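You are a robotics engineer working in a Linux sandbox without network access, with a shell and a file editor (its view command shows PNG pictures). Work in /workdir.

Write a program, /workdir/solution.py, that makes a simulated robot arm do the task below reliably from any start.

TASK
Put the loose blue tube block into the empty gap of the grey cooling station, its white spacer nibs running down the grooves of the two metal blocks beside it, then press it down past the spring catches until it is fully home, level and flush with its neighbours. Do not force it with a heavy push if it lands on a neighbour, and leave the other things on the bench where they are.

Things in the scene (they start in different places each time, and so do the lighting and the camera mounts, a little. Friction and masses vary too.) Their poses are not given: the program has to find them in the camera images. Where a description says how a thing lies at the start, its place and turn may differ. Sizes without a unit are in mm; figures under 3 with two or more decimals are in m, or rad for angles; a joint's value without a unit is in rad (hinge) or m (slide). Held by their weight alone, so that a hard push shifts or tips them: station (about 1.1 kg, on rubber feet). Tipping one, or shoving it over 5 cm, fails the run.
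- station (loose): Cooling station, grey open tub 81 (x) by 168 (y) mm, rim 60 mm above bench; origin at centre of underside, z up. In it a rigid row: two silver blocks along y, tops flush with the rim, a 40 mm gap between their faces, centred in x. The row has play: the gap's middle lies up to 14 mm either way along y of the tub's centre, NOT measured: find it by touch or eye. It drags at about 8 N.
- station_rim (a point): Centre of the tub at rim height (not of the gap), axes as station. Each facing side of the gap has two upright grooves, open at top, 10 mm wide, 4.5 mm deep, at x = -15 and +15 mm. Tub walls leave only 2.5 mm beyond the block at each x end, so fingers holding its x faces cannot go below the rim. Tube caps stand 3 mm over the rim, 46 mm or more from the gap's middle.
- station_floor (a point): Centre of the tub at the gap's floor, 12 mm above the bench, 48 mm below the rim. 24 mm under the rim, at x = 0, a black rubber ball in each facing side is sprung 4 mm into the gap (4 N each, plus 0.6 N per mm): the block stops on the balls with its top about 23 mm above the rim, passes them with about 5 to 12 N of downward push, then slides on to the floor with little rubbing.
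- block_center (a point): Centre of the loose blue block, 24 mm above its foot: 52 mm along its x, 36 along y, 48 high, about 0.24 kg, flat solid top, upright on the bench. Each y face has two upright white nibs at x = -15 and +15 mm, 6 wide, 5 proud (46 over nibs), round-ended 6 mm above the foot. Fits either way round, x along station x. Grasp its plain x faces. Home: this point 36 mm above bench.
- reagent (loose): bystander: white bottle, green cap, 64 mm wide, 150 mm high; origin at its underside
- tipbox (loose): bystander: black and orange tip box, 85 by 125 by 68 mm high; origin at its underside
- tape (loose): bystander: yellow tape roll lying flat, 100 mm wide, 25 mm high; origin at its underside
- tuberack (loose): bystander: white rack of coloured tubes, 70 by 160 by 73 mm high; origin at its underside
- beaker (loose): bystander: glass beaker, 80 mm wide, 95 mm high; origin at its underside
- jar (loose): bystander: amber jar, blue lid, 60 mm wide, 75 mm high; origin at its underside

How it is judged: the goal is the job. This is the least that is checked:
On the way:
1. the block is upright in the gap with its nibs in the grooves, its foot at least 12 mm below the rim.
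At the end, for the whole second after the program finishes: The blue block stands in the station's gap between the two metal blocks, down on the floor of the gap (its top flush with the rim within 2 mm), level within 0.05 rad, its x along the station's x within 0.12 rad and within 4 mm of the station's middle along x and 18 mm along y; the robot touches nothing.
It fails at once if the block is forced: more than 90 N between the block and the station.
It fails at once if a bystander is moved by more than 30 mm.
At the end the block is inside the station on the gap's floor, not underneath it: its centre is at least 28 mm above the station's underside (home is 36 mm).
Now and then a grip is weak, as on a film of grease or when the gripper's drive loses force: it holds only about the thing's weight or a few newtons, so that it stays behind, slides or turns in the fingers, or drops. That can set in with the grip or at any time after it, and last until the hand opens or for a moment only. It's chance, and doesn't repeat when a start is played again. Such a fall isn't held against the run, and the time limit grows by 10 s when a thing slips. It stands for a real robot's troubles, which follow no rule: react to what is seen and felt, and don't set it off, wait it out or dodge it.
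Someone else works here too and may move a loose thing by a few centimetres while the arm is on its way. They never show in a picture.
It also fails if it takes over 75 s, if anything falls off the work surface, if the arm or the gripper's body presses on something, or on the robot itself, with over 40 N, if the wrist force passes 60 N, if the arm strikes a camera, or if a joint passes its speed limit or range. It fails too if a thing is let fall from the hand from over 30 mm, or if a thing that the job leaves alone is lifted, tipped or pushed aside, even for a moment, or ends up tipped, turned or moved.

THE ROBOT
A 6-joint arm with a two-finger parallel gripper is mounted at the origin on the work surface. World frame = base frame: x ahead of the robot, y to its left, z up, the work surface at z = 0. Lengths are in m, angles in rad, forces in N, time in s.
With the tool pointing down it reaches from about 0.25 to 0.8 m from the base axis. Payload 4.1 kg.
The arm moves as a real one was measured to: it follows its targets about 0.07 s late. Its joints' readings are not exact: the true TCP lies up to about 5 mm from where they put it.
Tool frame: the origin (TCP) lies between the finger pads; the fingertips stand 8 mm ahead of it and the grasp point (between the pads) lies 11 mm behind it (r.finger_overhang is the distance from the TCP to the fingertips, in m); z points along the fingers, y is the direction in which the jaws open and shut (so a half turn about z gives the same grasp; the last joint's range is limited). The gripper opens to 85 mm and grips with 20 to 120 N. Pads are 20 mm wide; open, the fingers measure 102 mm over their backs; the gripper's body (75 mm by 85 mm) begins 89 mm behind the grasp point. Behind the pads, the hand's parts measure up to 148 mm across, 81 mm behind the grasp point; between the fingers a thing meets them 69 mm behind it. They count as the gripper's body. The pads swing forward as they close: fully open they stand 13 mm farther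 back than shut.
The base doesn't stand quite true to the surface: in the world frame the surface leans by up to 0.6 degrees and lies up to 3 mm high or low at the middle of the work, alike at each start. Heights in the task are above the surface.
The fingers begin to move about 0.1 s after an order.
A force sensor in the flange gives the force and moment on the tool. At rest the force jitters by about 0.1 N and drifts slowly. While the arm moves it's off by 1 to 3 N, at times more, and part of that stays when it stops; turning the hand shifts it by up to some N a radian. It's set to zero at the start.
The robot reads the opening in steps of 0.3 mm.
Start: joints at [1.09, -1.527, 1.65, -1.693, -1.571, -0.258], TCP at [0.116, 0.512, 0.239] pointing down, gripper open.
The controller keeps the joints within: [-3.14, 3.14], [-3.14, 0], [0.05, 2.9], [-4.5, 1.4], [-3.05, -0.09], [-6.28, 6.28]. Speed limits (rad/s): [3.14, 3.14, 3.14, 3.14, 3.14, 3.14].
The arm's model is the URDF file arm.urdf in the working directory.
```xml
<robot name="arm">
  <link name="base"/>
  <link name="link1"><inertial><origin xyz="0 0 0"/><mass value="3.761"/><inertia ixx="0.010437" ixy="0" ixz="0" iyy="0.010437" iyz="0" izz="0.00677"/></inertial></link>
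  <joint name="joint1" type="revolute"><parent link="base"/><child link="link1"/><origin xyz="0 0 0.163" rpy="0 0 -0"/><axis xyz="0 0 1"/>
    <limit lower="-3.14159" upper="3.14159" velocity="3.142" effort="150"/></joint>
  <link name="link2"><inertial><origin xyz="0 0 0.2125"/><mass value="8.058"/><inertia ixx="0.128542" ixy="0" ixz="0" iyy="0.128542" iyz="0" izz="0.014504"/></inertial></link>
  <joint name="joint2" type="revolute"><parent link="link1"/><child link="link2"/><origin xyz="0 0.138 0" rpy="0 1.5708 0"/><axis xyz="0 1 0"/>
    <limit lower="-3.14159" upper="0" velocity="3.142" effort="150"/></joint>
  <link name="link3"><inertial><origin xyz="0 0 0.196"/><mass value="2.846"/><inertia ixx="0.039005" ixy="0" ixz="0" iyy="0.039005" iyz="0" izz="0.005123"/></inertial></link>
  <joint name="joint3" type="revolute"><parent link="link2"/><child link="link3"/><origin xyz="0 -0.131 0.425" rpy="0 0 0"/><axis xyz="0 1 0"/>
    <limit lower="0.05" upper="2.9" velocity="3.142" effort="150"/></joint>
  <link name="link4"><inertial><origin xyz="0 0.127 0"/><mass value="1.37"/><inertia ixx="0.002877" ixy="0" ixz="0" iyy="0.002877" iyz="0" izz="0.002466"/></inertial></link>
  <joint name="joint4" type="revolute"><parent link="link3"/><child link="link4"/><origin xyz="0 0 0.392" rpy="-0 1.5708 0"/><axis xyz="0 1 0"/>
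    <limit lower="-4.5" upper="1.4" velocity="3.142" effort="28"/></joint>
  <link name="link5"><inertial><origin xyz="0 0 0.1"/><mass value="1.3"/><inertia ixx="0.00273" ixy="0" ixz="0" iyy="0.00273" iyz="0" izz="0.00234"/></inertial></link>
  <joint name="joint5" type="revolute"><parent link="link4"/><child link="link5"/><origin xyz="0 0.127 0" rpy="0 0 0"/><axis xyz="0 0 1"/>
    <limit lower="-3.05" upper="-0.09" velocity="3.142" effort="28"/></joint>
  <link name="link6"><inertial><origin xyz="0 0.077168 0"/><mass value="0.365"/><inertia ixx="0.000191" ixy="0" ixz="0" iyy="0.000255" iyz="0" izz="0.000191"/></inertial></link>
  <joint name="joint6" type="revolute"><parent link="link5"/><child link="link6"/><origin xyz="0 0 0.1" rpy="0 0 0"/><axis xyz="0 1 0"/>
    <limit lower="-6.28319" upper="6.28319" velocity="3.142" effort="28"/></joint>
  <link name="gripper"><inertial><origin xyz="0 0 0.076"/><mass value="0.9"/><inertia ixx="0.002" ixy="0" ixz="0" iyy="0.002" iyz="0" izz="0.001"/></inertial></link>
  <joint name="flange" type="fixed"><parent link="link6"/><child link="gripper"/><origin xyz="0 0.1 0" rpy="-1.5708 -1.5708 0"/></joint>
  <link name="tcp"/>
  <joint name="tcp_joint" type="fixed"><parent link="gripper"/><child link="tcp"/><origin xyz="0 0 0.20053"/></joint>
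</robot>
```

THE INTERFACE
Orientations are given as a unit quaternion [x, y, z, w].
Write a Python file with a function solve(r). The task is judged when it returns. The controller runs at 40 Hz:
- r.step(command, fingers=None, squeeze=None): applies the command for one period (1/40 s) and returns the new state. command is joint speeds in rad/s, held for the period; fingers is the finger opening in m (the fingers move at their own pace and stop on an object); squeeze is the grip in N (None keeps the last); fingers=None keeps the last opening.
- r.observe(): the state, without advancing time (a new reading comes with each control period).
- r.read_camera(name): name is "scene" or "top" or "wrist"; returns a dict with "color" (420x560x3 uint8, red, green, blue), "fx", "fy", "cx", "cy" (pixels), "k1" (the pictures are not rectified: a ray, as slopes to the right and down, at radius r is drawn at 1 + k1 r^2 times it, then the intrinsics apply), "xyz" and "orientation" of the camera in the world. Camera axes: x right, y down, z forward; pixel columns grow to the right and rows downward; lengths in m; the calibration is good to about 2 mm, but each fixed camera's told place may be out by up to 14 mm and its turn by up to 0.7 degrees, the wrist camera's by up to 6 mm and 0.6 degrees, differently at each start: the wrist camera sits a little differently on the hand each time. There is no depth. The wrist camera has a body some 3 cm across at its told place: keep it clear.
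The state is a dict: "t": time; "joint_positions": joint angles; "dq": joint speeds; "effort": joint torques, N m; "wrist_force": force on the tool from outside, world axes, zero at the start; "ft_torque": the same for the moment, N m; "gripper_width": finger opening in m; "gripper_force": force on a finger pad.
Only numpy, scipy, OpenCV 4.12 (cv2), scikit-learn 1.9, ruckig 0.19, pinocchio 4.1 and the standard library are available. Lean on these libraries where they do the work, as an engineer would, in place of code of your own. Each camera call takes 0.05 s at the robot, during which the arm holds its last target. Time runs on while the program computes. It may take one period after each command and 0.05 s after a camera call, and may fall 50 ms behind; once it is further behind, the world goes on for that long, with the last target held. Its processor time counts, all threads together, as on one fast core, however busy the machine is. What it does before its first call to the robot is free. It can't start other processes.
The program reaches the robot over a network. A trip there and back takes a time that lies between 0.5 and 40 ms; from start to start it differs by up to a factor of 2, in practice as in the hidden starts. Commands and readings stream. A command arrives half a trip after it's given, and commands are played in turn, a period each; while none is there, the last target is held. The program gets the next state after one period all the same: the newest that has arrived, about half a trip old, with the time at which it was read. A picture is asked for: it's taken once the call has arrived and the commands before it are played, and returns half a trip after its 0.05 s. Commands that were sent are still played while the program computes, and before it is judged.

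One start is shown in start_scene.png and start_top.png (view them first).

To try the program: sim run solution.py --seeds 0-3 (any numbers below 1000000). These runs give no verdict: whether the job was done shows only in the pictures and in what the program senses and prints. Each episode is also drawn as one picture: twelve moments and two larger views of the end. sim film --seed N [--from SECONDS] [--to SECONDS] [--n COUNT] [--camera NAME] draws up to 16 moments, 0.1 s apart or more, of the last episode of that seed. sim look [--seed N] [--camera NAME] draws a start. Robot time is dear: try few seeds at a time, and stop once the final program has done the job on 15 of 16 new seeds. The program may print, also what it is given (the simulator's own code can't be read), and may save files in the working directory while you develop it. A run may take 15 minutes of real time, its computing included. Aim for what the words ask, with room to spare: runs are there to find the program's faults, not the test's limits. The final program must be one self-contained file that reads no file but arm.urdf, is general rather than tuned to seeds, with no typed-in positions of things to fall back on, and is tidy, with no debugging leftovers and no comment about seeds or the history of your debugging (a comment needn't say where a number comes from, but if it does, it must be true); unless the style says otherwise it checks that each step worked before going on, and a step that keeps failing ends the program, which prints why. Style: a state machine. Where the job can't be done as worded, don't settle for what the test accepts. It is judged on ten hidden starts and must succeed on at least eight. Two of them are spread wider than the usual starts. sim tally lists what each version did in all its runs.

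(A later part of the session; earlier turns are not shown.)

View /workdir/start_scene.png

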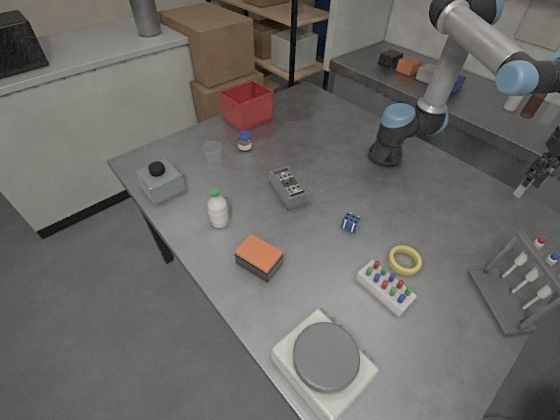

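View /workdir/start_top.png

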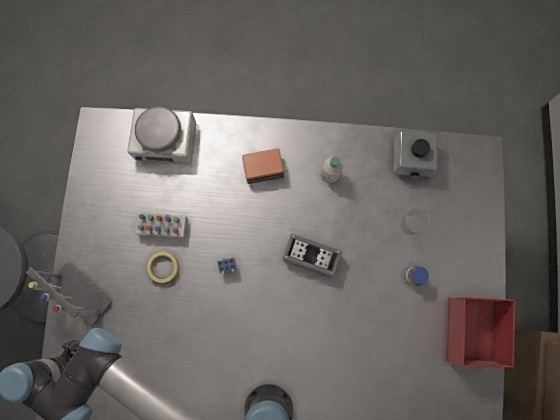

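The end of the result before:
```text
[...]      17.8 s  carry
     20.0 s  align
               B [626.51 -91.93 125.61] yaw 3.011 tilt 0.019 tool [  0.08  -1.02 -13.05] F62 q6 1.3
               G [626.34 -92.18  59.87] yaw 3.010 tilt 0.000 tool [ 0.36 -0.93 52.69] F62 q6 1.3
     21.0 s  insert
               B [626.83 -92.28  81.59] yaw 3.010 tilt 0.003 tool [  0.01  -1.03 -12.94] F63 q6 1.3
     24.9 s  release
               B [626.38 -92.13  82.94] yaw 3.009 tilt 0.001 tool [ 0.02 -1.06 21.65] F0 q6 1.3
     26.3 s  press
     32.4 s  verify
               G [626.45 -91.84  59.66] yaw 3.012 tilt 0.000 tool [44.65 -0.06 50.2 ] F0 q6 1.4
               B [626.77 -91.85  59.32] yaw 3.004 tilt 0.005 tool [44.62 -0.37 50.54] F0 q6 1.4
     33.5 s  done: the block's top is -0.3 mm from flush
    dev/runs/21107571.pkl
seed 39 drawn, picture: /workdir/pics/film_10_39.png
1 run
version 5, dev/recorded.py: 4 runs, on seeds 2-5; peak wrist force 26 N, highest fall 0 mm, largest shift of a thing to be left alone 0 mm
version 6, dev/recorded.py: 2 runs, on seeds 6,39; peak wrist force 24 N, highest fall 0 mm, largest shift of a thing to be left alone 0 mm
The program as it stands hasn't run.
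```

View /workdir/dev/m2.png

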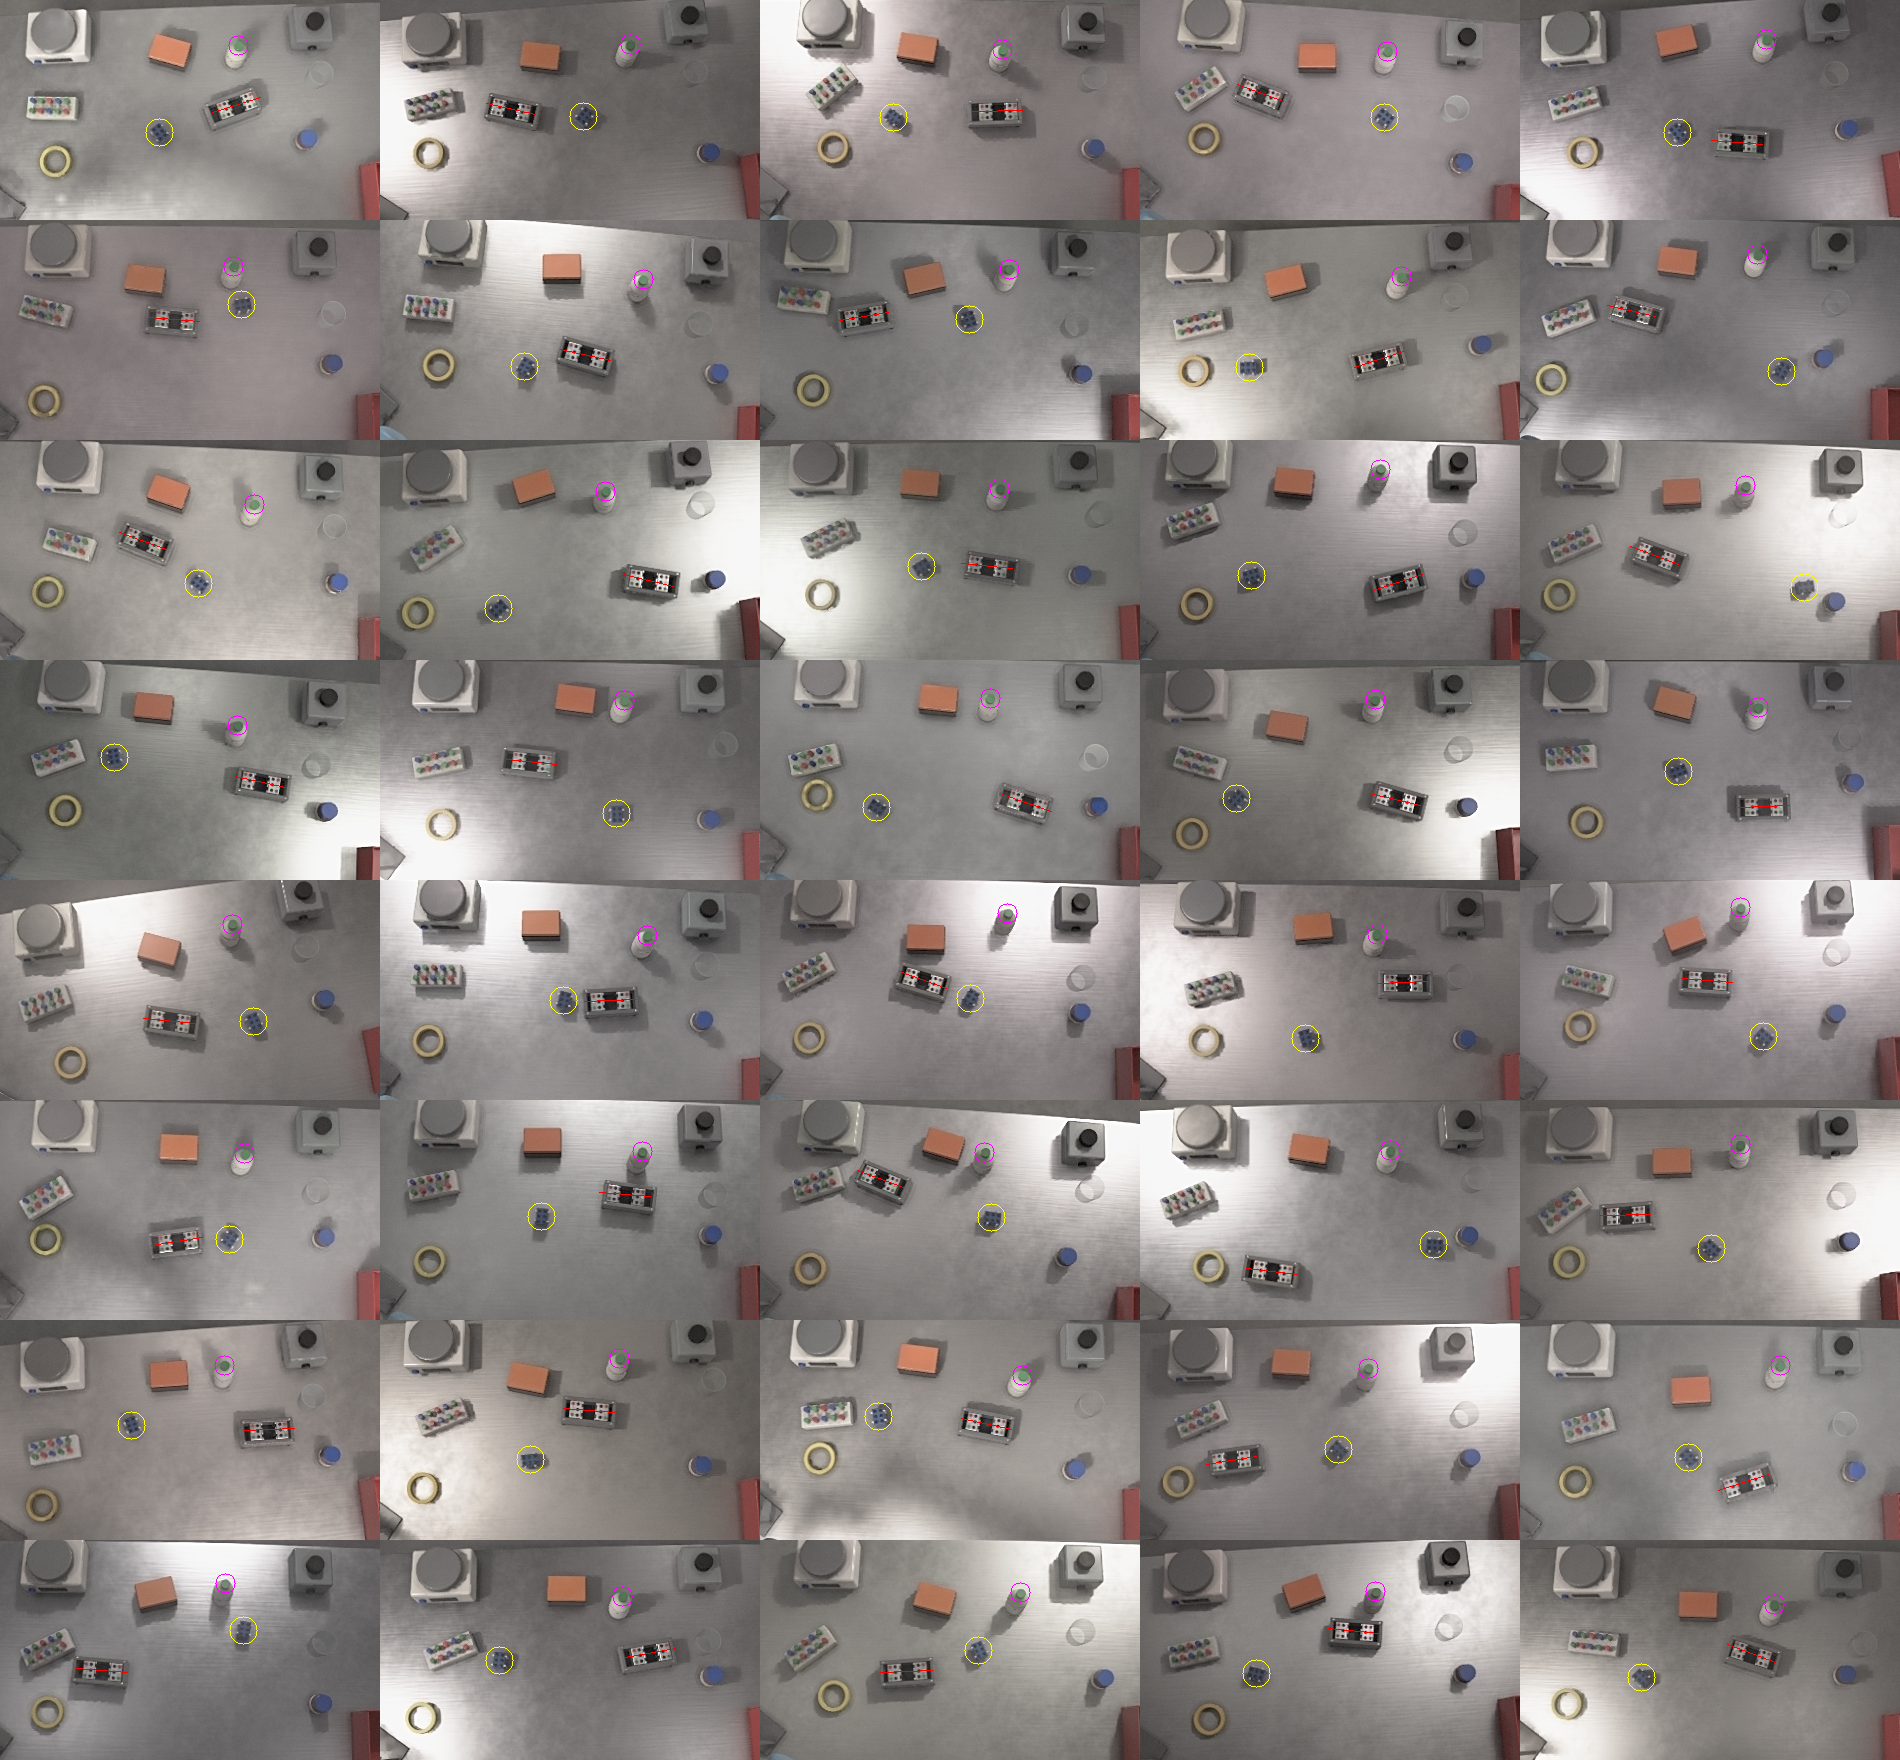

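```bash
cd /workdir; cat > dev/t1.py <<'E'

_g=Job.grasp; _c=Job.carry; _once=set()
def grasp(self):
    if 'g' not in _once:
        _once.add('g'); self.bottle=transform(self.block,[.088,0,.1])
    return _g(self)
def carry(self):
    if 'c' not in _once:
        _once.add('c'); self.gap=self.gap@level((.02,-.03,0),.12)
    return _c(self)
Job.grasp=grasp; Job.carry=carry
E
cat > dev/t2.py <<'E'

_h=Job.haul; _once=set()
def haul(self,goal):
    if 'h' in _once: return _h(self,goal)
    _once.add('h'); L=np.linalg.norm((goal-self.arm.target)[:2,3]); st=self.robot.step
    def step(c,**k):
        if 'o' not in _once and np.linalg.norm((goal-self.arm.target)[:2,3])<DROP:
            _once.add('o'); k['fingers']=.056
        return st(c,**k)
    self.robot.step=step
    ok=_h(self,goal); return ok
Job.haul=haul
E
cat solution.py dev/rec.py dev/t1.py > dev/inject.py; sim run dev/inject.py --seeds 15
(cat solution.py dev/rec.py dev/t2.py; echo DROP=.2) > dev/inject.py; sim run dev/inject.py --seeds 9
```

```text
seed 15: ran (49.58 s)
  peaks (forces smoothed over 0.04 s; joint_speed as a share of its limit): {'wrist_N': 24.91, 'joint_speed': 0.61}
  printed:
      0.0 s  locate
      0.1 s  survey
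      7.9 s  find_block
               B [ 457.   -300.15   47.79] yaw -1.398 tilt 0.033 tool [ 55.16 -11.91 137.21] F0 q6 1.1
     10.8 s  grasp
               bottle [ 0.47 -0.39  0.15] -18 at gap 511
     10.8 s  the bottle stands in the hand's way
     10.8 s  make_room
               B [ 455.78 -299.     49.8 ] yaw -1.398 tilt 0.021 tool [-1.34  1.01 31.97] F0 q6 0.6
               B [ 455.75 -298.49   50.23] yaw -1.395 tilt 0.001 tool [ -0.51  -0.06 -13.44] F0 q6 0.6
     17.2 s  let_go
     18.3 s  find_block
               B [ 451.4  -268.83   48.49] yaw -1.395 tilt 0.018 tool [ 46.17  -1.22 136.51] F0 q6 0.7
     20.3 s  grasp
               bottle [ 0.47 -0.39  0.15] 14 at gap 511
               B [ 450.87 -268.68   50.06] yaw 1.747 tilt 0.012 tool [ 0.5   0.24 32.42] F0 q6 2.2
               B [ 450.57 -268.62   51.2 ] yaw 1.745 tilt 0.001 tool [  0.28   0.11 -14.16] F0 q6 2.2
     25.3 s  lift
               B [ 450.74 -269.06   61.42] yaw 1.746 tilt 0.008 tool [  0.1   -0.49 -12.57] F62 q6 2.2
               B [ 450.98 -269.06  125.67] yaw 1.745 tilt 0.010 tool [ -0.13  -0.52 -12.03] F62 q6 2.2
     27.3 s  carry
     30.0 s  align
               B [546.93 146.73 126.96] yaw 2.959 tilt 0.010 tool [  0.02  -0.46 -12.39] F62 q6 1.8
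     30.3 s  the station has moved
     30.3 s  find_gap
               G [537.25 181.59  60.81] yaw 2.839 tilt 0.000 tool [77.59 15.4  53.41] F62 q6 2.0
     33.5 s  carry
     34.5 s  align
               B [537.05 181.49 126.8 ] yaw 2.838 tilt 0.016 tool [  0.12  -0.43 -12.61] F62 q6 2.0
               G [536.68 181.45  60.59] yaw 2.839 tilt 0.000 tool [ 0.25 -0.13 53.6 ] F62 q6 2.0
     35.4 s  insert
               B [536.95 181.33  82.11] yaw 2.843 tilt 0.002 tool [  0.26  -0.39 -13.06] F63 q6 2.0
     39.4 s  release
               B [536.03 181.06  84.7 ] yaw 2.846 tilt 0.001 tool [ 0.69  0.07 20.42] F0 q6 2.0
     40.8 s  press
     47.1 s  verify
               G [537.03 181.6   60.38] yaw 2.839 tilt 0.000 tool [44.76 -0.29 50.21] F0 q6 2.0
               B [536.82 181.76  60.51] yaw 2.841 tilt 0.019 tool [44.67 -0.04 50.08] F0 q6 2.0
     48.2 s  done: the block's top is +0.1 mm from flush
    dev/runs/21159958.pkl
seed 15 drawn, picture: /workdir/pics/film_11_15.png
1 run
seed 9: ran (45.16 s, 0.05 s of it while the program computed)
  peaks (forces smoothed over 0.04 s; joint_speed as a share of its limit): {'wrist_N': 24.7, 'joint_speed': 0.62}; upsets: ['block was moved 22 mm at 9.9 s']
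  printed:
      0.0 s  locate
      0.2 s  survey
      8.2 s  find_block
               B [450.73 246.38  44.56] yaw -1.530 tilt 0.027 tool [ 47.07  31.36 140.44] F0 q6 1.7
     10.9 s  grasp
               bottle [ 0.71 -0.23  0.15] 440 at gap 141
               B [450.48 245.87  45.25] yaw -1.530 tilt 0.025 tool [-0.27  0.5  33.3 ] F0 q6 0.2
               B [450.65 245.9   46.38] yaw -1.529 tilt 0.001 tool [  0.18  -0.02 -14.14] F0 q6 0.2
     15.9 s  lift
               B [450.57 245.43  57.33] yaw -1.523 tilt 0.007 tool [  0.24   0.42 -13.27] F62 q6 0.2
               B [450.61 245.43 127.48] yaw -1.525 tilt 0.002 tool [  0.27   0.42 -13.19] F62 q6 0.2
     18.0 s  carry
     20.0 s  the block fell
     20.0 s  let_go
     21.0 s  find_block
               B [460.85  -2.56  43.81] yaw 0.853 tilt 0.066 tool [  5.85 -15.35 141.19] F0 q6 0.6
     22.7 s  grasp
               bottle [ 0.71 -0.23  0.15] 290 at gap 141
               B [461.4   -4.04  47.98] yaw -2.285 tilt 0.008 tool [ 1.39  0.75 29.82] F0 q6 0.4
               B [461.45  -4.29  48.48] yaw -2.285 tilt 0.000 tool [  0.21   0.16 -13.51] F0 q6 0.4
     27.0 s  lift
               B [460.96  -4.36  58.85] yaw -2.278 tilt 0.011 tool [  0.02   0.47 -12.04] F62 q6 0.4
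               B [461.02  -4.41 126.5 ] yaw -2.277 tilt 0.010 tool [  0.09   0.47 -12.19] F62 q6 0.4
     29.0 s  carry
     30.4 s  align
               B [ 478.3  -158.02  126.75] yaw -2.922 tilt 0.006 tool [ -0.14   0.53 -11.66] F62 q6 0.8
               G [ 477.21 -158.94   61.54] yaw -2.915 tilt 0.000 tool [ 0.55  1.77 53.55] F62 q6 0.8
     31.4 s  insert
               B [ 477.55 -158.98   81.46] yaw -2.914 tilt 0.002 tool [ -0.21   0.5  -11.49] F63 q6 0.8
     35.4 s  release
               B [ 476.92 -158.54   83.18] yaw -2.915 tilt 0.001 tool [-0.59  0.74 21.28] F0 q6 0.8
     36.8 s  press
     42.7 s  verify
               G [ 478.55 -158.31   61.42] yaw -2.917 tilt 0.000 tool [44.69 -1.44 50.12] F0 q6 0.8
               B [ 478.53 -158.34   60.79] yaw -2.916 tilt 0.020 tool [44.71 -1.41 50.75] F0 q6 0.8
     43.8 s  done: the block's top is -0.6 mm from flush
    dev/runs/21195173.pkl
seed 9 drawn, picture: /workdir/pics/film_12_9.png
1 run
```

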